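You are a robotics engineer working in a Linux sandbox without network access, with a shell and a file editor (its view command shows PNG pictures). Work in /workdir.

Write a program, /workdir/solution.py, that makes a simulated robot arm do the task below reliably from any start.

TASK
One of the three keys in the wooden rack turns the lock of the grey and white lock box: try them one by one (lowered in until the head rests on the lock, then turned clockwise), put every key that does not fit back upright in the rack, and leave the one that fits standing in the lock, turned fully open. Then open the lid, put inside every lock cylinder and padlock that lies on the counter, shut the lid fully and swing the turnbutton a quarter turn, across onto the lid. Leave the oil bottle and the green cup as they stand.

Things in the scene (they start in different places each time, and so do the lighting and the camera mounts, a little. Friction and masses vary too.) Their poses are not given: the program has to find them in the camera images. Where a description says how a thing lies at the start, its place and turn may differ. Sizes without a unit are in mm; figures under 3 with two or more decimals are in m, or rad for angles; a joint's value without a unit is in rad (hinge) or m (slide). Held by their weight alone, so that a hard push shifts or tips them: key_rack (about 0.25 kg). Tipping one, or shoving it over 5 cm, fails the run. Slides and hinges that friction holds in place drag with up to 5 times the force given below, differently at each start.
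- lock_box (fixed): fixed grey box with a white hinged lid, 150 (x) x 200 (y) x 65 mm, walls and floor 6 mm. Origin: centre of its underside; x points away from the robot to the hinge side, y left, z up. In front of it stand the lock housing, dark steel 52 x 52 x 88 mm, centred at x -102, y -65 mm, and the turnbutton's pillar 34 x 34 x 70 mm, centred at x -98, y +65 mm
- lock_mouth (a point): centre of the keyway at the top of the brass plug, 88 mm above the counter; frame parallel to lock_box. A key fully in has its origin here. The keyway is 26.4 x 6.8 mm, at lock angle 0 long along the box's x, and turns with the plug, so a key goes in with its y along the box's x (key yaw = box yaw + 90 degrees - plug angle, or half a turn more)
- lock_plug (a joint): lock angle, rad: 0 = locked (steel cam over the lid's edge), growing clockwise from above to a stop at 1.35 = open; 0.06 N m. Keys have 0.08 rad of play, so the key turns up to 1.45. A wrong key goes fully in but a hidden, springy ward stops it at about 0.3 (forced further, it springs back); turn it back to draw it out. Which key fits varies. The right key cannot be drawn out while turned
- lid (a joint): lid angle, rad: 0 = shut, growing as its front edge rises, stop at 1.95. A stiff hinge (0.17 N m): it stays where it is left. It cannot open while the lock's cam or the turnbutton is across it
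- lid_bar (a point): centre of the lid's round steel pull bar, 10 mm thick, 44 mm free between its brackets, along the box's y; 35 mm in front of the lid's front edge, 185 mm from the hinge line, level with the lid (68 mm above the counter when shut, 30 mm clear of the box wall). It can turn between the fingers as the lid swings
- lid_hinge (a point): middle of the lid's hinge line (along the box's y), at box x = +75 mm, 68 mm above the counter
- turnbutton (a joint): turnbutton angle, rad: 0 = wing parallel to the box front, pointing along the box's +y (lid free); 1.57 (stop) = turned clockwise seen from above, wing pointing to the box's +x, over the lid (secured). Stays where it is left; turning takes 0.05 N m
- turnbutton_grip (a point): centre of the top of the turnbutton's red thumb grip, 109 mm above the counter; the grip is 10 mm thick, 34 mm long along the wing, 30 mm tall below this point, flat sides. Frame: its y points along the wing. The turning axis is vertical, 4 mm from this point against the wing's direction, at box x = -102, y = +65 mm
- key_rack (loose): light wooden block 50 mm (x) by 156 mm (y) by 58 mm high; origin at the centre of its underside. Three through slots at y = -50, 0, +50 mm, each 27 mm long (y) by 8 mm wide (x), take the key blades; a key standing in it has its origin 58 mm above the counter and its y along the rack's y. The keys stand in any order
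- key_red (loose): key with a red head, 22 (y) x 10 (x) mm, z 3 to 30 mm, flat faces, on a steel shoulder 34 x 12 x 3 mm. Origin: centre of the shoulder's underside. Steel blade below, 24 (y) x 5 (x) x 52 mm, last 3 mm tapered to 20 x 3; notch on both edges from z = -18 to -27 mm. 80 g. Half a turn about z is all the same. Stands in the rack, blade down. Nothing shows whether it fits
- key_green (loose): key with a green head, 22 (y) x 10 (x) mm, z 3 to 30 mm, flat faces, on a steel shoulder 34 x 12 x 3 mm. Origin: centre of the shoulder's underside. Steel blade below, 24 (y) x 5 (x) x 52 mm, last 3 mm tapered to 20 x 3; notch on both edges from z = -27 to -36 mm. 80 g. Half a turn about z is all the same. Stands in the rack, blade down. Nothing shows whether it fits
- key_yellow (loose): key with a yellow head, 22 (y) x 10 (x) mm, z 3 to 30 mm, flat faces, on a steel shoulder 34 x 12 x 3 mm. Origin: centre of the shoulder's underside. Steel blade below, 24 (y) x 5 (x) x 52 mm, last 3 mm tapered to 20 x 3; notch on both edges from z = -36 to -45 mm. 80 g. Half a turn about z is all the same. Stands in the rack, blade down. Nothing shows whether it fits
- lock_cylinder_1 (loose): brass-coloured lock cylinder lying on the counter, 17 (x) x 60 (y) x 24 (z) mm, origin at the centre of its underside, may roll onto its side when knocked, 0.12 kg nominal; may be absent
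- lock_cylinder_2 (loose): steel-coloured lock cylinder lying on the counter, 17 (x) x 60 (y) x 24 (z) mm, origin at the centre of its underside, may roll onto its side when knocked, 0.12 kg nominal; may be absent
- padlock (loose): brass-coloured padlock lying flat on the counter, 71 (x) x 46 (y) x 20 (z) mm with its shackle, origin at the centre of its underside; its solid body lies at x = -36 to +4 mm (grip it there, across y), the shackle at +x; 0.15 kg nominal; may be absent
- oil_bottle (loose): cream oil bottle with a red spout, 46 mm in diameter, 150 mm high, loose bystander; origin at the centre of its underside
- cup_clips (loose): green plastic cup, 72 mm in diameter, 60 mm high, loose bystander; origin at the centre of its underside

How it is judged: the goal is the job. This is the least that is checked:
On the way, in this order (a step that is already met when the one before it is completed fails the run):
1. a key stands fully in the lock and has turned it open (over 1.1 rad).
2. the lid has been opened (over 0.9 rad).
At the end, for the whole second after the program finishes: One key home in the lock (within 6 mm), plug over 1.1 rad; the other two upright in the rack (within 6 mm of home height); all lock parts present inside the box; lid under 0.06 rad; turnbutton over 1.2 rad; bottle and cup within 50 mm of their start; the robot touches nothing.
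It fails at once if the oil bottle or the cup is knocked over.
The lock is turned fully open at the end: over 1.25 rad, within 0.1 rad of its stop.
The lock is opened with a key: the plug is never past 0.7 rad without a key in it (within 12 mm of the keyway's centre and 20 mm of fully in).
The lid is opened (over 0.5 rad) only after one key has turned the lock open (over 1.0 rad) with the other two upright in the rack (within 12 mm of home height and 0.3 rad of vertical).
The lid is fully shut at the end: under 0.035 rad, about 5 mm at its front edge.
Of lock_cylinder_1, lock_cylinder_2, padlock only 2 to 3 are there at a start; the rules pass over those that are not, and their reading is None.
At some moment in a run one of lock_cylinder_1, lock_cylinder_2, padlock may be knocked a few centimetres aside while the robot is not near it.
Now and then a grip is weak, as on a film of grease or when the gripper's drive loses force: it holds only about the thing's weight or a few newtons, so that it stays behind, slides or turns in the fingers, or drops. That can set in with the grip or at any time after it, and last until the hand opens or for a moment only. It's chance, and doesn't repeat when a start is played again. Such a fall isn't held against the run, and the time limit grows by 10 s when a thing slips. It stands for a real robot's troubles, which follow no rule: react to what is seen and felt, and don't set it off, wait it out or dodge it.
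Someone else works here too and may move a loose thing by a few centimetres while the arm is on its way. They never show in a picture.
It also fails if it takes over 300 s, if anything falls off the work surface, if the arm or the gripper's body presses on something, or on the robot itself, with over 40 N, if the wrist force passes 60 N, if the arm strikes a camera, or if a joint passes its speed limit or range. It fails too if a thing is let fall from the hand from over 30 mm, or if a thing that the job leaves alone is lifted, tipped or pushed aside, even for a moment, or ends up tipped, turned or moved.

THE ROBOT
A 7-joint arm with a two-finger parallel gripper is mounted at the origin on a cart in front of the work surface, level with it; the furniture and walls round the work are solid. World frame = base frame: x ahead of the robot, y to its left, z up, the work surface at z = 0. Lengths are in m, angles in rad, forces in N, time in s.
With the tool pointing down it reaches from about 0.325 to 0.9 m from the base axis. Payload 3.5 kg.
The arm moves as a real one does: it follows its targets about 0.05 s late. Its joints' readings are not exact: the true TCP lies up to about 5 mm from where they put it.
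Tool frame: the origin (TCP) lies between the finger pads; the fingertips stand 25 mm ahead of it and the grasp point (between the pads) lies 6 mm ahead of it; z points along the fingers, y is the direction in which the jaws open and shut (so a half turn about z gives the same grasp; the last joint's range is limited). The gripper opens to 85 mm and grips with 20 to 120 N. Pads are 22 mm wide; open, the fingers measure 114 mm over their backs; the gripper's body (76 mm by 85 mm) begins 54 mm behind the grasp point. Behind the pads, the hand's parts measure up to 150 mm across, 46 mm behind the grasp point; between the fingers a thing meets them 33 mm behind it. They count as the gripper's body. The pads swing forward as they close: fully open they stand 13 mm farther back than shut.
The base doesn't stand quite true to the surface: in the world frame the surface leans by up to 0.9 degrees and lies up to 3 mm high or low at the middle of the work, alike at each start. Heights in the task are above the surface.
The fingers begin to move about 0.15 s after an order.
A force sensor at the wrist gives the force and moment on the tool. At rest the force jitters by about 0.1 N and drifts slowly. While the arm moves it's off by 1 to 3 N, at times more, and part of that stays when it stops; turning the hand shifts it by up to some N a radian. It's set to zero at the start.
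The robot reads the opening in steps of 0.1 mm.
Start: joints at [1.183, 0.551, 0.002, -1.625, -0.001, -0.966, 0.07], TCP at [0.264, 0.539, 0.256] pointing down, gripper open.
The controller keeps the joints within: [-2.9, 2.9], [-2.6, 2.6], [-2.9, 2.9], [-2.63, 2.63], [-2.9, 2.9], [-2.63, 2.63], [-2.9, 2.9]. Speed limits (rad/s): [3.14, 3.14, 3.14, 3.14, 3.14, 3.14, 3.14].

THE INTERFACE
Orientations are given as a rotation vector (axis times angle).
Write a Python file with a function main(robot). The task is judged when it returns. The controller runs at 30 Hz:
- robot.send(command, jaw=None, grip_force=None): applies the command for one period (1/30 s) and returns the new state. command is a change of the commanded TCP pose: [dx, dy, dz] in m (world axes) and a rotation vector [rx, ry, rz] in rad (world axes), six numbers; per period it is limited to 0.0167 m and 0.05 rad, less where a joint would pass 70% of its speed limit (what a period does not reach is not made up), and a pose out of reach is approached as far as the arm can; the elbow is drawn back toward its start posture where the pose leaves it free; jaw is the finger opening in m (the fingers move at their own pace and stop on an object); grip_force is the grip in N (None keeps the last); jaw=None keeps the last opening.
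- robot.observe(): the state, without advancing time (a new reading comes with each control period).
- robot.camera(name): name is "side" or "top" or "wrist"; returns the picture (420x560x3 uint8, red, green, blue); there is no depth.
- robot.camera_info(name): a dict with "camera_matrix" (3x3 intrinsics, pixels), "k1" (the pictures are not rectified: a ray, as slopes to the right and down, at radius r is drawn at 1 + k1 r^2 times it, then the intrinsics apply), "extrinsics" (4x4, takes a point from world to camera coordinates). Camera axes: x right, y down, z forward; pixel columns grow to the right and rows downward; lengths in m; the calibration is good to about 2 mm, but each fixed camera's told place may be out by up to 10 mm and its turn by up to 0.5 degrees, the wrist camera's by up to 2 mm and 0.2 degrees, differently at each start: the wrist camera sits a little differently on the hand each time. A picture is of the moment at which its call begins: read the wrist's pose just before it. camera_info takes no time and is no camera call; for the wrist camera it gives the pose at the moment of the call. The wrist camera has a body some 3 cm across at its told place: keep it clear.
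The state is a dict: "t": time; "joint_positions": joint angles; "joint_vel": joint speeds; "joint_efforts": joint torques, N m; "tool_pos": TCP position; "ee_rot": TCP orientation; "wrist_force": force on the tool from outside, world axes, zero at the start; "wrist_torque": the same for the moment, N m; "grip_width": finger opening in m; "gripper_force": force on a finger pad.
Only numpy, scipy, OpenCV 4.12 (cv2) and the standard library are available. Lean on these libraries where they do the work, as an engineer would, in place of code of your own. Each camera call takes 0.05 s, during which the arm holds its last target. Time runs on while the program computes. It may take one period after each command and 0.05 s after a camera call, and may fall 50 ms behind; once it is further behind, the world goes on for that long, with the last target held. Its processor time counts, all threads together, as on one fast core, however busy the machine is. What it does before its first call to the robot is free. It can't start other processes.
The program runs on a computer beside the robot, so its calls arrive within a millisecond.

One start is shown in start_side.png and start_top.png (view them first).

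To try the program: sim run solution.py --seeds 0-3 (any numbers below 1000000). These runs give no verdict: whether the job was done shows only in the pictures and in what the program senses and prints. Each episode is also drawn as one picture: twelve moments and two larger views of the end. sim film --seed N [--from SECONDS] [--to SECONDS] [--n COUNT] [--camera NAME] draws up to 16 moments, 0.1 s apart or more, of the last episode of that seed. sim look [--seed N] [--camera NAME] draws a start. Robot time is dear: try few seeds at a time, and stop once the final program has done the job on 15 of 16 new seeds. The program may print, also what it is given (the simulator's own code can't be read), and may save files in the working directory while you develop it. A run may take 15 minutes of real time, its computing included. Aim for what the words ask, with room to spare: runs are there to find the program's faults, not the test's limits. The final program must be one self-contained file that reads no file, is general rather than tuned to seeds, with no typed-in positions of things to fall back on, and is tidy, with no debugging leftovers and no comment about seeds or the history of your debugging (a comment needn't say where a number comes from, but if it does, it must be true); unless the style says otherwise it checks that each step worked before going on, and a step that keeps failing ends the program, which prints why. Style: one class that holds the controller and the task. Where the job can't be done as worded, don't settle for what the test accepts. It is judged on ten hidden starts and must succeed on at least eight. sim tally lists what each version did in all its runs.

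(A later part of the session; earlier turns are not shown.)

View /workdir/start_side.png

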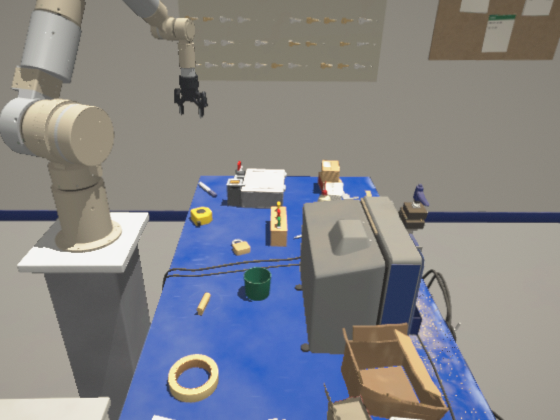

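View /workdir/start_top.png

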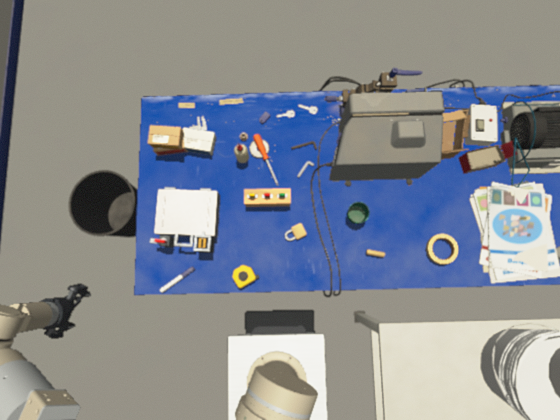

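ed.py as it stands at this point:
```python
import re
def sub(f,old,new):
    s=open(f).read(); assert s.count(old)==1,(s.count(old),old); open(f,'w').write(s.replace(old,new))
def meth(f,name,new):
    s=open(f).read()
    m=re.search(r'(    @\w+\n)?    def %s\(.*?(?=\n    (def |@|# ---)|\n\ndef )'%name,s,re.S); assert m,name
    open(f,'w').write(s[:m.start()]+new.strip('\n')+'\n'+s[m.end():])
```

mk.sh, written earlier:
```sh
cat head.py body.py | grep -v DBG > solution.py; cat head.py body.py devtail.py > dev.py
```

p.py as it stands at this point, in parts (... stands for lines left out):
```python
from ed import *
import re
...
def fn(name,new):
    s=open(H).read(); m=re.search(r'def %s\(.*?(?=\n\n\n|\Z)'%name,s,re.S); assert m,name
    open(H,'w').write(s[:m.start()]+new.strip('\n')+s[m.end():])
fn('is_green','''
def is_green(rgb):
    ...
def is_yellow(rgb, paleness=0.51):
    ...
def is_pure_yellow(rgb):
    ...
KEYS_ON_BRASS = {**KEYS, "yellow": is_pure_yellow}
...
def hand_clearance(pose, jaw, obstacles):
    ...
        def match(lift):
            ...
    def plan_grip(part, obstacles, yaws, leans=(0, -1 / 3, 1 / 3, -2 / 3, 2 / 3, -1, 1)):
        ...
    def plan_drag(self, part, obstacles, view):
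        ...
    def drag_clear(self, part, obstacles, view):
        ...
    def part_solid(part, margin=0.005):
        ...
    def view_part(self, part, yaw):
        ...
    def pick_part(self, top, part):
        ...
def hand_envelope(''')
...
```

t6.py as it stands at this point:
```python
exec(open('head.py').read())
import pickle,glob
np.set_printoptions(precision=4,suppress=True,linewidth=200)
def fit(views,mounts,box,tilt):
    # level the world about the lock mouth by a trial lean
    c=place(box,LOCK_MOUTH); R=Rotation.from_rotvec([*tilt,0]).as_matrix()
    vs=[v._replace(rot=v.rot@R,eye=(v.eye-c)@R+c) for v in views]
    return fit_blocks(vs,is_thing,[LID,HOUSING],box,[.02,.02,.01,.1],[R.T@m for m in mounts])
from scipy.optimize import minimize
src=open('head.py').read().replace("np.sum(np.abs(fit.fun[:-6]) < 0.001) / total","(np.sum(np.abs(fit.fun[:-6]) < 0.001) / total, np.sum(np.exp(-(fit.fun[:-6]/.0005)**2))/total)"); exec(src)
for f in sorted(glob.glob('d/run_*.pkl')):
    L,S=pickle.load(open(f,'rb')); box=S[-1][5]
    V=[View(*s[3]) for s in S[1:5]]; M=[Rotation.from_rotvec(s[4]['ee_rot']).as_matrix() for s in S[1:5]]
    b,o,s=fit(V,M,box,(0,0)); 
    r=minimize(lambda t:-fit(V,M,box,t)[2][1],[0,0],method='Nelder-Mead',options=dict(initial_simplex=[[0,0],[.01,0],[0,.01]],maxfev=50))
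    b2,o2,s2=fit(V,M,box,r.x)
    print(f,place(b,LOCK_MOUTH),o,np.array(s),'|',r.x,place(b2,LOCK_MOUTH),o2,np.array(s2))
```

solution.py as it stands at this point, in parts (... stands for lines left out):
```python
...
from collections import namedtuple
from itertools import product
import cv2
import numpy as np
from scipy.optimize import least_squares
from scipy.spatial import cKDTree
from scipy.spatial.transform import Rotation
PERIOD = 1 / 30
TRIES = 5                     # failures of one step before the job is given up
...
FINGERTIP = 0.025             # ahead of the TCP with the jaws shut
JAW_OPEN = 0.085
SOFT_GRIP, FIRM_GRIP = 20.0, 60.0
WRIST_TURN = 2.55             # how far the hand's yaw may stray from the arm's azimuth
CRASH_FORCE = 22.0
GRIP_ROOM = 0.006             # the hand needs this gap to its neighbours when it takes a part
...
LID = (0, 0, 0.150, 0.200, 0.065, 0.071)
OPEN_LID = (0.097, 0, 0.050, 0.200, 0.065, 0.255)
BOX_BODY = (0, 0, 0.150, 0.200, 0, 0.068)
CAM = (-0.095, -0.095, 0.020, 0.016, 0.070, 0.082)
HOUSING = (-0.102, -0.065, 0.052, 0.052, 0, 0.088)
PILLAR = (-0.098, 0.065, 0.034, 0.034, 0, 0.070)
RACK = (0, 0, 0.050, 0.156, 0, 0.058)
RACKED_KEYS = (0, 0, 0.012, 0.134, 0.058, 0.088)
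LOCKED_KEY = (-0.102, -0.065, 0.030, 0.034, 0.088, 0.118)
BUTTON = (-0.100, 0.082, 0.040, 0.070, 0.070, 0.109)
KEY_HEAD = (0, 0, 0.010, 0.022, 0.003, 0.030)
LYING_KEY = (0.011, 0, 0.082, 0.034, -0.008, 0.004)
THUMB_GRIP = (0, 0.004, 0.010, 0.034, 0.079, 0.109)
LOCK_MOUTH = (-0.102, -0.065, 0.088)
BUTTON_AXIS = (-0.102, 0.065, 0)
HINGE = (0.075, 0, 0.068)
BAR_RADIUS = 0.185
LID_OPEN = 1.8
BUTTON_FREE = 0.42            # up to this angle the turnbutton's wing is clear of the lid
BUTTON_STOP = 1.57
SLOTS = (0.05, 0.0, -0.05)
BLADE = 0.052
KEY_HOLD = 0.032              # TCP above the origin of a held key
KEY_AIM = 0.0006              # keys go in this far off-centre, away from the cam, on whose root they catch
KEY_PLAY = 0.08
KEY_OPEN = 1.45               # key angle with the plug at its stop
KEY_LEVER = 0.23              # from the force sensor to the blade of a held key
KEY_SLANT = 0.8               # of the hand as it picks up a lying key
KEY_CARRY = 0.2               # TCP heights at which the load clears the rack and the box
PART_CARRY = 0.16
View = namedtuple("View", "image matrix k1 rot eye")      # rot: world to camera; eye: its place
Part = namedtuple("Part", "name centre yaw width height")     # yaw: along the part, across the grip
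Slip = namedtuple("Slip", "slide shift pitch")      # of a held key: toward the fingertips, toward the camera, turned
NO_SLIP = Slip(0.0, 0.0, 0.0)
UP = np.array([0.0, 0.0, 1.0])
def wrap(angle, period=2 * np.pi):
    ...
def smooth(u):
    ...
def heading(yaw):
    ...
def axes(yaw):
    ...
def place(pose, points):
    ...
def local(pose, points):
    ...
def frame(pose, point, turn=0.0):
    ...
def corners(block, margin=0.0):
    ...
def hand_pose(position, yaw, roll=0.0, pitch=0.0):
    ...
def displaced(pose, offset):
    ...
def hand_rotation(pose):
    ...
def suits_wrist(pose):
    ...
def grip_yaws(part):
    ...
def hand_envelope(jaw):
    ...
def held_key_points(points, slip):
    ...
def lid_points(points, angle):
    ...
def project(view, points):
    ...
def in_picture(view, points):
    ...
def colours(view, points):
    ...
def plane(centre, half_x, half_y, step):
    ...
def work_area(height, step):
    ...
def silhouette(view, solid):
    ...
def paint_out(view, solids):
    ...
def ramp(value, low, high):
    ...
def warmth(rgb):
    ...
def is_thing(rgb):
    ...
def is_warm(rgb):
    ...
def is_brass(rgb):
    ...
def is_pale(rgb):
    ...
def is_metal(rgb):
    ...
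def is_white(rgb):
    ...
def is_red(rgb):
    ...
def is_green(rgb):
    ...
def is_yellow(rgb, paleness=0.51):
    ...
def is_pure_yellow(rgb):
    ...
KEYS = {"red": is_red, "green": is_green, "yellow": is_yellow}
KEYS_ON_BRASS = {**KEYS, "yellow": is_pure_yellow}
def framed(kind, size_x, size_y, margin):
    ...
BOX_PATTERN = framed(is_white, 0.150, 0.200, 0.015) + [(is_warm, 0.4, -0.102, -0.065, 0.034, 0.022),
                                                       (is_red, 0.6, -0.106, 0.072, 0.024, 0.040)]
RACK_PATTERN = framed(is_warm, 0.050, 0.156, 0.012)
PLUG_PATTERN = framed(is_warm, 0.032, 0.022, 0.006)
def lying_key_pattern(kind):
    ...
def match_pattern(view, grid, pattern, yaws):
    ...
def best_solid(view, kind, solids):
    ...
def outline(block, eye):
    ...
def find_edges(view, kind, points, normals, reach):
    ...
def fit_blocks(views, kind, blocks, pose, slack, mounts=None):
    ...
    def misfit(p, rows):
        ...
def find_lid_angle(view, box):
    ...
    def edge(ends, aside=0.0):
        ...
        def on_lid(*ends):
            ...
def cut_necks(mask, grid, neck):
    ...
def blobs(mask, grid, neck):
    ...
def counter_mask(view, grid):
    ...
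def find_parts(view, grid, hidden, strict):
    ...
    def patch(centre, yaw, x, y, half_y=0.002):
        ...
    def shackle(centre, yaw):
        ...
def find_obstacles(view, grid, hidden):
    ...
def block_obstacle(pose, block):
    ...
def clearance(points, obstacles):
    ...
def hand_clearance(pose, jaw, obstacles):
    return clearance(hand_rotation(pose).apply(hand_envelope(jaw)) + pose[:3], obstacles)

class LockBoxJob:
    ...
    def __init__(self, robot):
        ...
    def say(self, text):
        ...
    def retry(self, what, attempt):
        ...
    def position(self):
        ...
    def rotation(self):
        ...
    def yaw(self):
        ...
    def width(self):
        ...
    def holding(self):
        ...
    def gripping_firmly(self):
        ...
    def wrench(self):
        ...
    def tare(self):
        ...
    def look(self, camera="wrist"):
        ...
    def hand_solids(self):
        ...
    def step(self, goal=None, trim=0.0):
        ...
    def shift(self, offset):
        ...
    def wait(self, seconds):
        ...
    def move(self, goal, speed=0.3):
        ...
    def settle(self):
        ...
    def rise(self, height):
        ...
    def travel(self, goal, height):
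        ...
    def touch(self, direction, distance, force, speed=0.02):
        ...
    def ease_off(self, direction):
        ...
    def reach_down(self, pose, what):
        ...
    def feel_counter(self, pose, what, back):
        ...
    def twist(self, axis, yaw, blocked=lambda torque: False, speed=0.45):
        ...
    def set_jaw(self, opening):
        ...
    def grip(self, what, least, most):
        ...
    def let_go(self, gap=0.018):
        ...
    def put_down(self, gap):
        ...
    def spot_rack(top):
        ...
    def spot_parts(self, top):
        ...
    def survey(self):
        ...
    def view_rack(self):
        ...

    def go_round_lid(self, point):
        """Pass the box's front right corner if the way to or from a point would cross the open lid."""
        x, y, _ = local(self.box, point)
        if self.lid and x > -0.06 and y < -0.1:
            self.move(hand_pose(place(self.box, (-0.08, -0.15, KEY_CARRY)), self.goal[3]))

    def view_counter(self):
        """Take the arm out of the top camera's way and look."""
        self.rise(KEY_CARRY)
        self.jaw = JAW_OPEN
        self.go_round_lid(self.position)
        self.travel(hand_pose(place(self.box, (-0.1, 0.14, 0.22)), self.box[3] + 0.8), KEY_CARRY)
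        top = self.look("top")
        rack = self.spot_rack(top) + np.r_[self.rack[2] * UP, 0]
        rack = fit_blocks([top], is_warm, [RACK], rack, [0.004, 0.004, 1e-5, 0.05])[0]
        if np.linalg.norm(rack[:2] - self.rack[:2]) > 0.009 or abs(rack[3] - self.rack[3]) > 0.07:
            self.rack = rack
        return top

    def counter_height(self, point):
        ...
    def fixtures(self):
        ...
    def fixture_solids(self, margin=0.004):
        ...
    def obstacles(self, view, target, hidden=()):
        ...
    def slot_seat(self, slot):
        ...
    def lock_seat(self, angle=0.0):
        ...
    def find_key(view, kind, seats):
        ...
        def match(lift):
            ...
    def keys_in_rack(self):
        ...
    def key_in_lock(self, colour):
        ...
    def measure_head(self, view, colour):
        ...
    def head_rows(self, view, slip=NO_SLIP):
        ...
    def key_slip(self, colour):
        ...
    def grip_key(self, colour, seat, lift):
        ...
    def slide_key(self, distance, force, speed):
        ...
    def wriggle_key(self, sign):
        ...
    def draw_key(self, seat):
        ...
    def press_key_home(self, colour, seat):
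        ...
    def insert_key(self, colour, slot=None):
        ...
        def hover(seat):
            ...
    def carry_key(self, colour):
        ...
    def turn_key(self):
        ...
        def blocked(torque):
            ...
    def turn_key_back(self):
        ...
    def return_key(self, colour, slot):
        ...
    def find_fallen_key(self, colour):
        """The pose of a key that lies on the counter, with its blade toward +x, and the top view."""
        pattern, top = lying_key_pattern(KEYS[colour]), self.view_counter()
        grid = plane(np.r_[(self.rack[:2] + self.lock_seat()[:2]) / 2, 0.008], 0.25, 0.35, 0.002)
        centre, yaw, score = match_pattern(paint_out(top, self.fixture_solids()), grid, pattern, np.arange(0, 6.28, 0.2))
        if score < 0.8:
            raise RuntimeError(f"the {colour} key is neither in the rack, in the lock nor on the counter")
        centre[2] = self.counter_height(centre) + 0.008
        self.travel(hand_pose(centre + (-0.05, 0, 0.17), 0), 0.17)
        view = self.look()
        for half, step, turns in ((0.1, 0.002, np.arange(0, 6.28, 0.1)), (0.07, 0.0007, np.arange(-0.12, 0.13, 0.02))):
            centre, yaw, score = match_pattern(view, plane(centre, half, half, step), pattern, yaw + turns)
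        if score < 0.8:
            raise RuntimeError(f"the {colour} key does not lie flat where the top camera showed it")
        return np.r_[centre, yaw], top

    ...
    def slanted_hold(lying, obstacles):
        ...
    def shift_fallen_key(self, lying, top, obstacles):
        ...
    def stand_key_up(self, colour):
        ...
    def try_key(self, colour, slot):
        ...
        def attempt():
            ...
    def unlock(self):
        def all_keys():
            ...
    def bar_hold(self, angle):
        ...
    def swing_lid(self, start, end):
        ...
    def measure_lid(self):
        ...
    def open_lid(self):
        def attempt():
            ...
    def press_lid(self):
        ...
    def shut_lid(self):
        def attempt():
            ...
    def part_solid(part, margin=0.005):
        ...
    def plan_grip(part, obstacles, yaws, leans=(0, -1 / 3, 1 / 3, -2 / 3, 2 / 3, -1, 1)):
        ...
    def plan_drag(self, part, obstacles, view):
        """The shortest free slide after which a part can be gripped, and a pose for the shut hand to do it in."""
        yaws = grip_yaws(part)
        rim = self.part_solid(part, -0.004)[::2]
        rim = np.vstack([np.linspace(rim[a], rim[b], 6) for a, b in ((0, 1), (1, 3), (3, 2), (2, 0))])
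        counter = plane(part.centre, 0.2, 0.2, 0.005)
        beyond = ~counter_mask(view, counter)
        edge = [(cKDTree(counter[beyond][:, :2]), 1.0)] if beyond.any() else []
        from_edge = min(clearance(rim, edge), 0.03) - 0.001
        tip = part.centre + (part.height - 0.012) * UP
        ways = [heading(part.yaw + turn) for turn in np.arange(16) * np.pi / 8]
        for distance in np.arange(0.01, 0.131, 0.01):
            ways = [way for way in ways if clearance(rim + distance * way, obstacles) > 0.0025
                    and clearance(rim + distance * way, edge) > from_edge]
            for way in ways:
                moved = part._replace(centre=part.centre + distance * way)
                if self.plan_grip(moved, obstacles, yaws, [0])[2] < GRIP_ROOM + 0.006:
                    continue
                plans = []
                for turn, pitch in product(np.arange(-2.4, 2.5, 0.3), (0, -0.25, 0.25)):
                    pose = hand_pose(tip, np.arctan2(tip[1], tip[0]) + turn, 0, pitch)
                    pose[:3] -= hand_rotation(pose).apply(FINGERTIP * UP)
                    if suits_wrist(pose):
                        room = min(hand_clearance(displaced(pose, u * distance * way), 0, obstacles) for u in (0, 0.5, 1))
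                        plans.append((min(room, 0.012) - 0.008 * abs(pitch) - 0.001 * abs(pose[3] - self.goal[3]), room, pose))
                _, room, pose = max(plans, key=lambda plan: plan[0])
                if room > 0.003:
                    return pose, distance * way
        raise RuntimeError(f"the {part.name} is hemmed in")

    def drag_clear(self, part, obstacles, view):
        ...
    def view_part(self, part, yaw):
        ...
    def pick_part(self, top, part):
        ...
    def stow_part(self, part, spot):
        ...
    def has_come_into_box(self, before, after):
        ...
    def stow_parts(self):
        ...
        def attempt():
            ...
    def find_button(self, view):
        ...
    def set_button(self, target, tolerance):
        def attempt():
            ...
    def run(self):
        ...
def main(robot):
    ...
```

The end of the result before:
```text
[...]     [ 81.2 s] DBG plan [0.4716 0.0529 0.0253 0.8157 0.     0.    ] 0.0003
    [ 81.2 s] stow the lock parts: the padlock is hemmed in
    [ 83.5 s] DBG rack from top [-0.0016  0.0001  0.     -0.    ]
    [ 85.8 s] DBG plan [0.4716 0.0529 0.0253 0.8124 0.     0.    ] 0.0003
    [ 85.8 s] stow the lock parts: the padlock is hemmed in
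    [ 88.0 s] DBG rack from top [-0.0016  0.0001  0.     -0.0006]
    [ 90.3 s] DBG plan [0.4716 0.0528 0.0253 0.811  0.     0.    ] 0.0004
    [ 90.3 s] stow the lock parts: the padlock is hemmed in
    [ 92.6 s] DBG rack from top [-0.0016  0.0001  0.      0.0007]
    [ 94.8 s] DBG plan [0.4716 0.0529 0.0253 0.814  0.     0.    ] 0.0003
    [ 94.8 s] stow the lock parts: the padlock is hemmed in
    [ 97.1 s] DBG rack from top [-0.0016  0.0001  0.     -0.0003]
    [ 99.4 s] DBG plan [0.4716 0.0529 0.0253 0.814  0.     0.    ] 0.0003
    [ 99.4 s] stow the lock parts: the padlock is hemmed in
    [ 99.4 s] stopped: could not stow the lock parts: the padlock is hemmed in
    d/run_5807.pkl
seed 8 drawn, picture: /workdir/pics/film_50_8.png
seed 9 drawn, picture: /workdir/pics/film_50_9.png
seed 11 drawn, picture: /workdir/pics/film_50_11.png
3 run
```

```bash
cd /workdir; cat > p.py <<'E'
from ed import *
import re
H='head.py';B='body.py'
def fn(name,new):
    s=open(H).read(); m=re.search(r'def %s\(.*?(?=\n\n\n|\Z)'%name,s,re.S); assert m,name
    open(H,'w').write(s[:m.start()]+new.strip('\n')+s[m.end():])
fn('clearance','''
def gaps(points, obstacles):
    """For each point the least gap, sideways or overhead, to the obstacles; at most 5 cm."""
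    least = np.full(len(points), 0.05)
    for footprint, top in obstacles:
        sideways = footprint.query(points[:, :2], distance_upper_bound=0.05)[0]
        least = np.minimum(least, np.maximum(sideways, points[:, 2] - top))
    return least
''')
sub(H,'return clearance(hand_rotation(pose).apply(hand_envelope(jaw)) + pose[:3], obstacles)','return gaps(hand_rotation(pose).apply(hand_envelope(jaw)) + pose[:3], obstacles).min()')
sub(B,'''        from_edge = min(clearance(rim, edge), 0.03) - 0.001
''','''        from_edge = min(gaps(rim, edge).min(), 0.03) - 0.001
        touching = np.sum(gaps(rim, obstacles) < 0.0025)
''')
sub(B,'''            ways = [way for way in ways if clearance(rim + distance * way, obstacles) > 0.0025
                    and clearance(rim + distance * way, edge) > from_edge]''','''            ways = [way for way in ways if np.sum(gaps(rim + distance * way, obstacles) < 0.0025) <= touching
                    and gaps(rim + distance * way, edge).min() > from_edge]
            touching //= 2''')
sub(B,"for turn, pitch in product(np.arange(-2.4, 2.5, 0.3), (0, -0.25, 0.25)):","for turn, pitch in product(np.arange(-2.4, 2.5, 0.3), (0, -0.2, 0.2, -0.4, 0.4)):")
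E
python3 p.py; sh mk.sh; cat > t9.py <<'E'
exec(open('solution.py').read())
import pickle,glob,time
np.set_printoptions(precision=3,suppress=True,linewidth=200)
rng=np.random.default_rng(0); res={}; tm=[]
for f in sorted(glob.glob('d/run_*.pkl')):
    L,S=pickle.load(open(f,'rb')); S=[s for s in S if s[2]=='view_counter']
    if len(S)<2: continue
    s=S[-1]; top=View(*s[3]); j=LockBoxJob.__new__(LockBoxJob); j.box,j.rack,j.lid=s[5],s[6],1.8; j.goal=np.zeros(6)
    n=0
    while n<14:
        kind=rng.choice(3); yaw=rng.choice([rng.uniform(0,6.28),j.rack[3]+rng.integers(4)*np.pi/2])
        p=Part(*(('padlock',0,yaw,.046,.02),('brass cylinder',0,yaw,.017,.024),('steel cylinder',0,yaw,.024,.017))[kind])
        c=np.array([rng.uniform(.35,.58),rng.choice([rng.uniform(-.12,.08),rng.uniform(-.48,-.28)]),.012]); p=p._replace(centre=c)
        ob=j.obstacles(top,np.array([[0,0,0],[1e-3,0,0],[0,1e-3,0]])+c+[0,0,.0]); 
        def g(p):
            r=j.part_solid(p,0)[::2]; return gaps(np.vstack([np.linspace(r[a],r[b],12) for a,b in((0,1),(1,3),(3,2),(2,0),(0,3))]),ob).min()
        if g(p)<.003: continue
        w=heading(rng.uniform(0,6.28))
        for k in range(35):
            q=p._replace(centre=p.centre+.002*w)
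            if g(q)<.0017 or q.centre[0]<.32: break
            p=q
        if g(p)>.012: continue
        n+=1; t=time.process_time()
        if j.plan_grip(p,ob,grip_yaws(p))[2]>=GRIP_ROOM: r='grip'
        else:
            try: pose,sl=j.plan_drag(p,ob,top); r='drag'
            except RuntimeError: r='hemmed'; print(f,p.name,p.centre,round(p.yaw,2),'rack',local(j.rack,p.centre),'box',local(j.box,p.centre))
        tm.append(time.process_time()-t); res[r]=res.get(r,0)+1
print(res,max(tm),np.mean(tm))
E
python3 t9.py
```

```text
d/run_5460.pkl brass cylinder [0.349 0.047 0.012] 3.46 rack [-0.199  0.008  0.013] box [-0.159 -0.28   0.018]
d/run_5460.pkl brass cylinder [ 0.522 -0.019  0.012] 5.26 rack [-0.034 -0.076  0.013] box [ 0.021 -0.321  0.018]
d/run_5540.pkl steel cylinder [ 0.569 -0.069  0.012] -0.05 rack [ 0.018 -0.092  0.013] box [ 0.047 -0.347  0.018]
d/run_5616.pkl steel cylinder [ 0.429 -0.506  0.012] -0.16 rack [-0.103 -0.477  0.011] box [-0.216 -0.737  0.015]
d/run_5686.pkl brass cylinder [ 0.576 -0.314  0.012] 2.64 rack [ 0.161 -0.389  0.013] box [ 0.076 -0.627  0.016]
d/run_5686.pkl padlock [ 0.646 -0.368  0.012] 3.08 rack [ 0.24  -0.427  0.013] box [ 0.151 -0.673  0.016]
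{'drag': 69, 'grip': 37, 'hemmed': 6} 11.576456006999999 0.5278371763749999
```

```bash
cd /workdir && cat head.py
```

```bash
cd /workdir && sed -n 1,480p body.py
```

```bash
cd /workdir && sed -n '481,$p' body.py; cat t9.py; cat mk.sh
```

```text
"""Lock box job: find the key that fits, open the lid, stow the lock parts, shut and secure the lid.

The top camera finds things roughly, the wrist camera measures them before each grip, and the
wrist's force sensor guides every contact. Units are m, rad, N and s.
"""
from collections import namedtuple
from itertools import product

import cv2
import numpy as np
from scipy.optimize import least_squares
from scipy.spatial import cKDTree
from scipy.spatial.transform import Rotation

PERIOD = 1 / 30
TRIES = 5                     # failures of one step before the job is given up

# The hand
FINGERTIP = 0.025             # ahead of the TCP with the jaws shut
JAW_OPEN = 0.085
SOFT_GRIP, FIRM_GRIP = 20.0, 60.0
WRIST_TURN = 2.55             # how far the hand's yaw may stray from the arm's azimuth
CRASH_FORCE = 22.0
GRIP_ROOM = 0.006             # the hand needs this gap to its neighbours when it takes a part

# Blocks are (x, y, size x, size y, bottom, top) in their owner's frame.
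LID = (0, 0, 0.150, 0.200, 0.065, 0.071)
OPEN_LID = (0.097, 0, 0.050, 0.200, 0.065, 0.255)
BOX_BODY = (0, 0, 0.150, 0.200, 0, 0.068)
CAM = (-0.095, -0.095, 0.020, 0.016, 0.070, 0.082)
HOUSING = (-0.102, -0.065, 0.052, 0.052, 0, 0.088)
PILLAR = (-0.098, 0.065, 0.034, 0.034, 0, 0.070)
RACK = (0, 0, 0.050, 0.156, 0, 0.058)
RACKED_KEYS = (0, 0, 0.012, 0.134, 0.058, 0.088)
LOCKED_KEY = (-0.102, -0.065, 0.030, 0.034, 0.088, 0.118)
BUTTON = (-0.100, 0.082, 0.040, 0.070, 0.070, 0.109)
KEY_HEAD = (0, 0, 0.010, 0.022, 0.003, 0.030)
LYING_KEY = (0.011, 0, 0.082, 0.034, -0.008, 0.004)
THUMB_GRIP = (0, 0.004, 0.010, 0.034, 0.079, 0.109)

LOCK_MOUTH = (-0.102, -0.065, 0.088)
BUTTON_AXIS = (-0.102, 0.065, 0)
HINGE = (0.075, 0, 0.068)
BAR_RADIUS = 0.185
LID_OPEN = 1.8
BUTTON_FREE = 0.42            # up to this angle the turnbutton's wing is clear of the lid
BUTTON_STOP = 1.57
SLOTS = (0.05, 0.0, -0.05)
BLADE = 0.052
KEY_HOLD = 0.032              # TCP above the origin of a held key
KEY_AIM = 0.0006              # keys go in this far off-centre, away from the cam, on whose root they catch
KEY_PLAY = 0.08
KEY_OPEN = 1.45               # key angle with the plug at its stop
KEY_LEVER = 0.23              # from the force sensor to the blade of a held key
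KEY_SLANT = 0.8               # of the hand as it picks up a lying key
KEY_CARRY = 0.2               # TCP heights at which the load clears the rack and the box
PART_CARRY = 0.16

View = namedtuple("View", "image matrix k1 rot eye")      # rot: world to camera; eye: its place
Part = namedtuple("Part", "name centre yaw width height")     # yaw: along the part, across the grip
Slip = namedtuple("Slip", "slide shift pitch")      # of a held key: toward the fingertips, toward the camera, turned
NO_SLIP = Slip(0.0, 0.0, 0.0)
UP = np.array([0.0, 0.0, 1.0])


# ---------------------------------------------------------------- geometry
# A thing's pose is (x, y, z, yaw). The hand's is (x, y, z, yaw, roll, pitch): yaw is the heading
# of the camera's side of the hand; with roll and pitch at zero the fingers point down.

def wrap(angle, period=2 * np.pi):
    return (angle + period / 2) % period - period / 2


def smooth(u):
    return u * u * (3 - 2 * u)


def heading(yaw):
    return np.array([np.cos(yaw), np.sin(yaw), 0.0])


def axes(yaw):
    return np.array([heading(yaw), heading(yaw + np.pi / 2), UP])


def place(pose, points):
    """World coordinates of points given in a thing's frame."""
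    return np.asarray(points, float) @ axes(pose[3]) + pose[:3]


def local(pose, points):
    return (np.asarray(points, float) - pose[:3]) @ axes(pose[3]).T


def frame(pose, point, turn=0.0):
    """The pose of a frame set at a point of a thing and turned against it."""
    return np.r_[place(pose, point), pose[3] + turn]


def corners(block, margin=0.0):
    x, y, size_x, size_y, bottom, top = block
    return np.array([[x + i * (size_x / 2 + margin), y + j * (size_y / 2 + margin), z]
                     for i in (-1, 1) for j in (-1, 1) for z in (bottom, top)])


def hand_pose(position, yaw, roll=0.0, pitch=0.0):
    return np.r_[position[:3], yaw, roll, pitch]


def displaced(pose, offset):
    return np.r_[pose[:3] + offset, pose[3:]]


def hand_rotation(pose):
    return Rotation.from_euler("ZXY", [pose[3], np.pi + pose[4], pose[5]])


def suits_wrist(pose):
    """Whether a pose at the counter keeps the last joint in range and the wrist from stretching straight."""
    azimuth = np.arctan2(pose[1], pose[0])
    outward = hand_rotation(pose).apply(UP) @ heading(azimuth)
    return abs(pose[3] - azimuth) < WRIST_TURN and outward < max(1.5 * (np.hypot(*pose[:2]) - 0.32), 0.01)


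def grip_yaws(part):
    """The two yaws at which the jaws lie across a part; first the one that is handier for stowing it."""
    azimuth = np.arctan2(part.centre[1], part.centre[0])
    yaws = [azimuth + wrap(part.yaw + turn - azimuth) for turn in (0, np.pi)]
    return yaws if part.name == "padlock" else sorted(yaws, key=lambda yaw: abs(yaw - 0.5))


def hand_envelope(jaw):
    """Points on the outside of the fingers, the hand, the wrist and the camera, in the tool frame."""
    half = jaw / 2
    sections = [(0.0, 0.011, half + 0.009), (0.015, 0.011, half + 0.012), (0.030, 0.014, half + 0.018),
                (0.046, 0.020, half + 0.033), (0.060, 0.020, half + 0.034), (0.075, 0.038, max(half + 0.033, 0.06)),
                (0.095, 0.038, 0.070), (0.150, 0.045, 0.045), (0.250, 0.055, 0.055)]       # behind the tips, half sizes
    points = [[i * x, j * y, FINGERTIP - back] for back, x, y in sections
              for i in (-1, 0, 1) for j in (-1, -0.5, 0, 0.5, 1) if i or abs(j) == 1]
    return np.array(points + [[0.092, j * 0.018, z] for j in (-1, 1) for z in (-0.1, -0.135)])


def held_key_points(points, slip):
    """Tool coordinates of points on a held key; it pitches about the middle of its pinched face."""
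    pivot = (KEY_HOLD - KEY_HEAD[5] + slip.slide + FINGERTIP) / 2 * UP
    unturned = np.add(points, (slip.shift, 0, KEY_HOLD + slip.slide))
    return Rotation.from_euler("y", slip.pitch).apply(unturned - pivot) + pivot


def lid_points(points, angle):
    """Box coordinates of points given on the shut lid, with the lid at an angle."""
    return Rotation.from_euler("y", angle).apply(np.asarray(points, float) - HINGE) + HINGE


def project(view, points):
    cam = (points - view.eye) @ view.rot.T
    slope = cam[..., :2] / np.maximum(cam[..., 2:], 1e-3)
    slope = slope * (1 + view.k1 * np.minimum((slope ** 2).sum(-1, keepdims=True), 4.0))
    return slope * np.diag(view.matrix)[:2] + view.matrix[:2, 2]


def in_picture(view, points):
    pixels = project(view, points)
    return ((pixels > 2) & (pixels < np.array(view.image.shape[1::-1]) - 3)).all(-1)


def colours(view, points):
    """Colours seen at a 2-D array of world points; black outside the picture."""
    return cv2.remap(view.image, project(view, points).astype(np.float32), None, cv2.INTER_LINEAR).astype(np.float32)


def plane(centre, half_x, half_y, step):
    """A level grid of world points; rows run along x, columns along y."""
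    x, y = np.meshgrid(*(np.arange(-round(h / step), round(h / step) + 1) * step for h in (half_x, half_y)),
                       indexing="ij")
    return np.dstack([x, y, np.zeros_like(x)]) + centre[:3]


def work_area(height, step):
    """A level grid over what the arm can reach in front of it."""
    return plane(np.array([0.56, 0, height]), 0.3, 0.66, step)


def silhouette(view, solid):
    return cv2.convexHull(np.rint(project(view, solid)).astype(np.int32))


def paint_out(view, solids):
    """The view with convex solids (arrays of world points) painted in the counter's blue."""
    image = view.image.copy()
    for solid in solids:
        cv2.fillConvexPoly(image, silhouette(view, solid), (50, 80, 190))
    return view._replace(image=image)


# ---------------------------------------------------------------- colour classes, each from 0 to 1

def ramp(value, low, high):
    return np.clip((value - low) / (high - low), 0, 1)


def warmth(rgb):
    return (rgb[..., 0] - rgb[..., 2]) / (rgb[..., 0] + rgb[..., 2] + 20)


def is_thing(rgb):
    """Anything but the blue counter."""
    return np.maximum(ramp(warmth(rgb), -0.26, -0.08), ramp(rgb[..., 1] - rgb[..., 2], -10, 10))


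def is_warm(rgb):
    """Wood and brass."""
    return ramp(warmth(rgb), 0.06, 0.16) * ramp(rgb[..., 0], 50, 90)


def is_brass(rgb):
    return is_warm(rgb) * ramp(rgb[..., 2] / (rgb[..., 1] + 1), 0.28, 0.4)


def is_pale(rgb):
    """Bright steel and white paint."""
    return is_thing(rgb) * (1 - ramp(warmth(rgb), 0.08, 0.14)) * ramp(rgb.min(-1), 80, 120)


def is_metal(rgb):
    return is_thing(rgb) * ramp(rgb.max(-1), 85, 125)


def is_white(rgb):
    return is_pale(rgb) * ramp(rgb.min(-1), 100, 230)


def is_red(rgb):
    return ramp((rgb[..., 0] - rgb[..., 1:].max(-1)) / (rgb[..., 0] + 20), 0.3, 0.55)


def is_green(rgb):
    return ramp((rgb[..., 1] - rgb[..., 0]) / (rgb[..., 1] + 20), 0.03, 0.14) * ramp(rgb[..., 1] - rgb[..., 2], 10, 30)


def is_yellow(rgb, paleness=0.51):
    """Yellow with less blue in it than wood has, or than the given share."""
    blue = rgb[..., 2] / (rgb[..., 1] + 1)
    return ramp(paleness - blue, -0.05, 0.05) * ramp(rgb[..., 1], 50, 80) * (1 - is_green(rgb)) * (1 - is_red(rgb))


def is_pure_yellow(rgb):
    """Yellow that stands out even from the brass plug."""
    return is_yellow(rgb, 0.22)


KEYS = {"red": is_red, "green": is_green, "yellow": is_yellow}
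KEYS_ON_BRASS = {**KEYS, "yellow": is_pure_yellow}


# ---------------------------------------------------------------- finding things in pictures

def framed(kind, size_x, size_y, margin):
    """Pattern that scores 1 for a rectangle of a colour class with a margin free of it."""
    outer = (size_x + 2 * margin, size_y + 2 * margin)
    weight = 1 / (1 - size_x * size_y / np.prod(outer))
    return [(kind, weight, 0, 0, size_x, size_y), (kind, -weight, 0, 0, *outer)]


BOX_PATTERN = framed(is_white, 0.150, 0.200, 0.015) + [(is_warm, 0.4, -0.102, -0.065, 0.034, 0.022),
                                                       (is_red, 0.6, -0.106, 0.072, 0.024, 0.040)]
RACK_PATTERN = framed(is_warm, 0.050, 0.156, 0.012)
PLUG_PATTERN = framed(is_warm, 0.032, 0.022, 0.006)


def lying_key_pattern(kind):
    """A key lying flat with its blade toward +x and its head of the given colour class."""
    return ([(kind, 1.6, -0.0165, 0, 0.027, 0.022), (kind, -1.6, -0.0165, 0, 0.043, 0.038),
             (is_pale, 0.3, 0.025, 0, 0.050, 0.022), (is_thing, 0.8, 0.011, 0, 0.082, 0.023),
             (is_thing, -0.8, 0.011, 0, 0.094, 0.037)])


def match_pattern(view, grid, pattern, yaws):
    """Best place on the grid, yaw and score for a pattern of (colour class, weight, x, y, size x, size y)."""
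    step = grid[1, 0, 0] - grid[0, 0, 0]
    rgb = colours(view, grid)
    layers = {kind: kind(rgb).astype(np.float32) for kind, *_ in pattern}
    radius = max(np.hypot(abs(x) + a / 2, abs(y) + b / 2) for _, _, x, y, a, b in pattern) + step
    offsets = plane(np.zeros(3), radius, radius, step)
    best = (None, None, -np.inf)
    for yaw in yaws:
        own = offsets @ axes(yaw).T
        kernels = dict.fromkeys(layers, 0)
        for kind, weight, x, y, a, b in pattern:
            inside = (ramp(a / 2 - abs(own[..., 0] - x), -step / 2, step / 2)
                      * ramp(b / 2 - abs(own[..., 1] - y), -step / 2, step / 2))
            kernels[kind] = kernels[kind] + weight * inside / inside.sum()
        score = sum(cv2.filter2D(layers[k], -1, kernels[k], borderType=cv2.BORDER_CONSTANT) for k in layers)
        cell = np.unravel_index(score.argmax(), score.shape)
        if score[cell] > best[2]:
            best = (grid[cell], yaw, score[cell])
    return best


def best_solid(view, kind, solids):
    """Index of the solid whose silhouette best matches a colour class, and its overlap from 0 to 1."""
    hulls = [silhouette(view, solid) for solid in solids]
    low = np.maximum(np.vstack(hulls).min(0)[0] - 4, 0)
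    high = np.maximum(np.vstack(hulls).max(0)[0] + 5, low + 1)
    seen = kind(view.image[low[1]:high[1], low[0]:high[0]].astype(np.float32))
    if not seen.size:
        return 0, 0.0
    overlaps = []
    for hull in hulls:
        mask = cv2.fillConvexPoly(np.zeros(seen.shape, np.float32), hull - low, 1.0)
        overlaps.append((mask * seen).sum() / max(np.maximum(mask, seen).sum(), 1))
    return int(np.argmax(overlaps)), max(overlaps)


def outline(block, eye):
    """Points and outward normals of a block's outline as seen from eye, all in the block's frame."""
    x, y, size_x, size_y, bottom, top = block
    points, normals = [], []
    for quarter in range(4):
        normal = heading(quarter * np.pi / 2)
        depth, length = (size_y, size_x) if quarter % 2 else (size_x, size_y)
        middle = np.array([x, y, top]) + normal * depth / 2
        if (eye - middle) @ normal > 0:
            middle[2] = bottom
        along = np.linspace(-0.42, 0.42, 16) * length
        points.append(middle + np.outer(along, np.cross(UP, normal)))
        normals.append(np.tile(normal, (len(along), 1)))
    return np.vstack(points), np.vstack(normals)


def find_edges(view, kind, points, normals, reach):
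    """Where a colour class ends near each outline point: (found, offset along the normal)."""
    offsets = np.arange(-reach - 0.002, reach + 0.002, 0.0003)
    rays = points[:, None] + normals[:, None] * offsets[:, None]
    kernel = np.r_[np.ones(6), 0, -np.ones(6)][None] / 6
    drop = cv2.filter2D(kind(colours(view, rays)).astype(np.float32), -1, kernel, borderType=cv2.BORDER_REPLICATE)
    peak = (drop * (1 - 0.2 * np.abs(offsets) / reach)).argmax(1)
    strength = drop[np.arange(len(points)), peak]
    weight = np.maximum(drop - strength[:, None] / 2, 0) * (np.abs(offsets - offsets[peak, None]) < 0.002) + 1e-9
    return in_picture(view, rays[:, [0, -1]]).all(1) & (strength > 0.5), weight @ offsets / weight.sum(1)


def fit_blocks(views, kind, blocks, pose, slack, mounts=None):
    """Refine a thing's pose until the outlines of its blocks meet the edges of a colour class.

    slack says how far x, y, z and yaw may be out. Given mounts, the hand's rotation in each view,
    the camera's offset across the hand is solved for as well. Returns the pose, that offset and
    the share of the outline that was found in place.
    """
    start = np.r_[pose, 0, 0]
    slack = np.r_[slack, [0.003 if mounts else 1e-6] * 2]
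    mounts = mounts or [np.eye(3)] * len(views)
    guess = start.copy()

    def misfit(p, rows):
        gaps = (place(p, rows[:, :3]) * rows[:, 3:6]).sum(1) - rows[:, 6] - rows[:, 7:] @ p[4:]
        return np.r_[gaps, 0.0005 * (p - start) / slack]

    for reach in (0.012, 0.006, 0.003, 0.002):
        rows, total = [], 0
        for view, mount in zip(views, mounts):
            shifted = view._replace(eye=view.eye + mount[:, :2] @ guess[4:])
            for block in blocks:
                own, own_normals = outline(block, local(guess, shifted.eye))
                points, normals = place(guess, own), own_normals @ axes(guess[3])
                found, offset = find_edges(shifted, kind, points, normals, reach)
                # A seen edge spans a plane through the eye, in which the outline point has to lie.
                across = np.cross(points + normals * offset[:, None] - shifted.eye, np.cross(UP, normals))
                across /= np.linalg.norm(across, axis=1, keepdims=True)
                rows.append(np.c_[own, across, across @ view.eye, across @ mount[:, :2]][found])
                total += len(own)
        fit = least_squares(misfit, guess, loss="cauchy", f_scale=reach / 5, x_scale=slack, max_nfev=15,
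                            args=(np.vstack(rows),))
        guess = fit.x
    return guess[:4], guess[4:], np.sum(np.abs(fit.fun[:-6]) < 0.001) / total


def find_lid_angle(view, box):
    """The lid angle at which the edges of the lid and of its pull bar are best borne out, and how well."""
    image = cv2.GaussianBlur(view.image.astype(np.float32), (0, 0), 1.0)
    slopes = [cv2.Sobel(image, -1, *order, scale=1 / 8) for order in ((1, 0), (0, 1))]

    def edge(ends, aside=0.0):
        points = np.linspace(*ends, 24)
        normal = np.cross(ends[1] - ends[0], ends[0] - view.eye)
        pixels = project(view, points + aside * normal / np.linalg.norm(normal)).astype(np.float32)
        dx, dy = (pixels[-1] - pixels[0]) / (np.linalg.norm(pixels[-1] - pixels[0]) + 1e-6)
        gx, gy = (cv2.remap(slope, pixels[None], None, cv2.INTER_LINEAR)[0] for slope in slopes)
        return ramp((np.abs(gx * dy - gy * dx) - np.abs(gx * dx + gy * dy)).max(1), 1, 8).mean()

    angles, scores = np.arange(0, 1.96, 0.015), []
    for angle in angles:
        def on_lid(*ends):
            return place(box, lid_points(ends, angle))

        bar = on_lid((-0.110, -0.022, HINGE[2]), (-0.110, 0.022, HINGE[2]))
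        rims = [max(edge(on_lid((*a, z), (*b, z))) for z in LID[4:])
                for a, b in (((-0.075, -0.09), (-0.075, 0.09)), ((-0.07, 0.1), (0.03, 0.1)), ((-0.07, -0.1), (0.03, -0.1)))]
        scores.append(np.mean(rims + [edge(bar, side) for side in (-0.005, 0.005)]))
    return angles[np.argmax(scores)], max(scores)


def cut_necks(mask, grid, neck):
    size = 2 * int(neck / (grid[1, 0, 0] - grid[0, 0, 0]) / 2) + 1
    disc = cv2.getStructuringElement(cv2.MORPH_ELLIPSE, (size, size))
    return cv2.morphologyEx(mask.astype(np.uint8), cv2.MORPH_OPEN, disc)


def blobs(mask, grid, neck):
    """(centre, yaw of the long side, length, width, fill) of each blob that is thicker than neck."""
    step = grid[1, 0, 0] - grid[0, 0, 0]
    for contour in cv2.findContours(cut_necks(mask, grid, neck), cv2.RETR_EXTERNAL, cv2.CHAIN_APPROX_SIMPLE)[0]:
        (column, row), (a, b), degrees = cv2.minAreaRect(contour)
        yaw = np.pi / 2 * (a > b) - np.radians(degrees)
        yield (grid[0, 0] + np.array([row, column, 0]) * step, yaw, (max(a, b) + 1) * step, (min(a, b) + 1) * step,
               cv2.contourArea(contour) / max(a * b, 1))


def counter_mask(view, grid):
    """The cells of a grid that show the counter or something on it: the convex hull of its blue."""
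    blue = cut_necks(is_thing(colours(view, grid)) < 0.1, grid, 0.012)
    if not blue.any():
        return blue > 0
    return cv2.fillConvexPoly(blue, cv2.convexHull(cv2.findNonZero(blue)), 1) > 0


def find_parts(view, grid, hidden, strict):
    """The lock cylinders and padlocks on a grid laid at half their height, leaving out the hidden solids.

    Unless strict, parts of which an edge is hidden count too.
    """
    least_fill, least_width = (0.77, 0.0155) if strict else (0.68, 0.012)
    rgb = colours(paint_out(view, hidden), grid) * counter_mask(view, grid)[..., None]

    def patch(centre, yaw, x, y, half_y=0.002):
        return colours(view, place(np.r_[centre, yaw], plane(np.array([x, y, 0]), 0.004, half_y, 0.002)))

    def shackle(centre, yaw):
        """How much two steel legs with the counter between them show on one side of a padlock's body."""
        legs = [is_thing(patch(centre, yaw, 0.031, y, 0.004)).mean(0).max() for y in (-0.014, 0.014)]
        return min(legs) - is_thing(patch(centre, yaw, 0.031, 0)).mean()

    parts = []
    # Parts that touch make one blob of metal, which comes apart by colour or at a neck.
    for kind, neck in ((is_metal, 0.010), (is_brass, 0.010), (is_pale, 0.010), (is_brass, 0.026)):
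        for centre, yaw, length, width, fill in blobs(kind(rgb) > 0.5, grid, neck):
            if fill < least_fill or any(np.linalg.norm(centre - part.centre) < 0.012 for part in parts):
                continue
            if 0.054 < length < 0.076 and least_width < width < 0.032:
                if min(is_thing(patch(centre, yaw, 0, y)).mean() for y in (-0.024, 0.024)) > 0.5:
                    continue            # a marking on something larger
                metal = "brass" if is_warm(patch(centre, yaw, 0, 0, 0.004)).mean() > 0.5 else "steel"
                size = (0.024, 0.017) if width > 0.022 else (0.017, 0.024)      # on its side or upright
                parts.append(Part(metal + " cylinder", centre, yaw, *size))
            elif kind is is_brass and 0.042 < length < 0.060 and least_width + 0.02 < width < 0.055:
                yaw = max(yaw + np.arange(4) * np.pi / 2, key=lambda side: shackle(centre, side))
                if shackle(centre, yaw) > 0.4:
                    parts.append(Part("padlock", centre, yaw, 0.046, 0.020))
    return parts


def find_obstacles(view, grid, hidden):
    """(footprint, top) of each thing on the counter, taken to be a bit taller than it is wide."""
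    things = is_thing(colours(paint_out(view, hidden), grid)) > 0.5
    mask = cut_necks(things & in_picture(view, grid) & counter_mask(view, grid), grid, 0.012)
    thickness = 2 * (grid[1, 0, 0] - grid[0, 0, 0]) * cv2.distanceTransform(np.pad(mask, 1), cv2.DIST_L2, 3)[1:-1, 1:-1]
    count, labels = cv2.connectedComponents(mask)
    return [(cKDTree(grid[labels == label][:, :2]), grid[0, 0, 2] + min(1.3 * thickness[labels == label].max(), 0.3))
            for label in range(1, count)]


def block_obstacle(pose, block):
    x, y, size_x, size_y, _, top = block
    return cKDTree(place(pose, plane(np.array([x, y, 0]), size_x / 2, size_y / 2, 0.002)).reshape(-1, 3)[:, :2]), pose[2] + top


def gaps(points, obstacles):
    """For each point the least gap, sideways or overhead, to the obstacles; at most 5 cm."""
    least = np.full(len(points), 0.05)
    for footprint, top in obstacles:
        sideways = footprint.query(points[:, :2], distance_upper_bound=0.05)[0]
        least = np.minimum(least, np.maximum(sideways, points[:, 2] - top))
    return least


def hand_clearance(pose, jaw, obstacles):
    return gaps(hand_rotation(pose).apply(hand_envelope(jaw)) + pose[:3], obstacles).min()
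```

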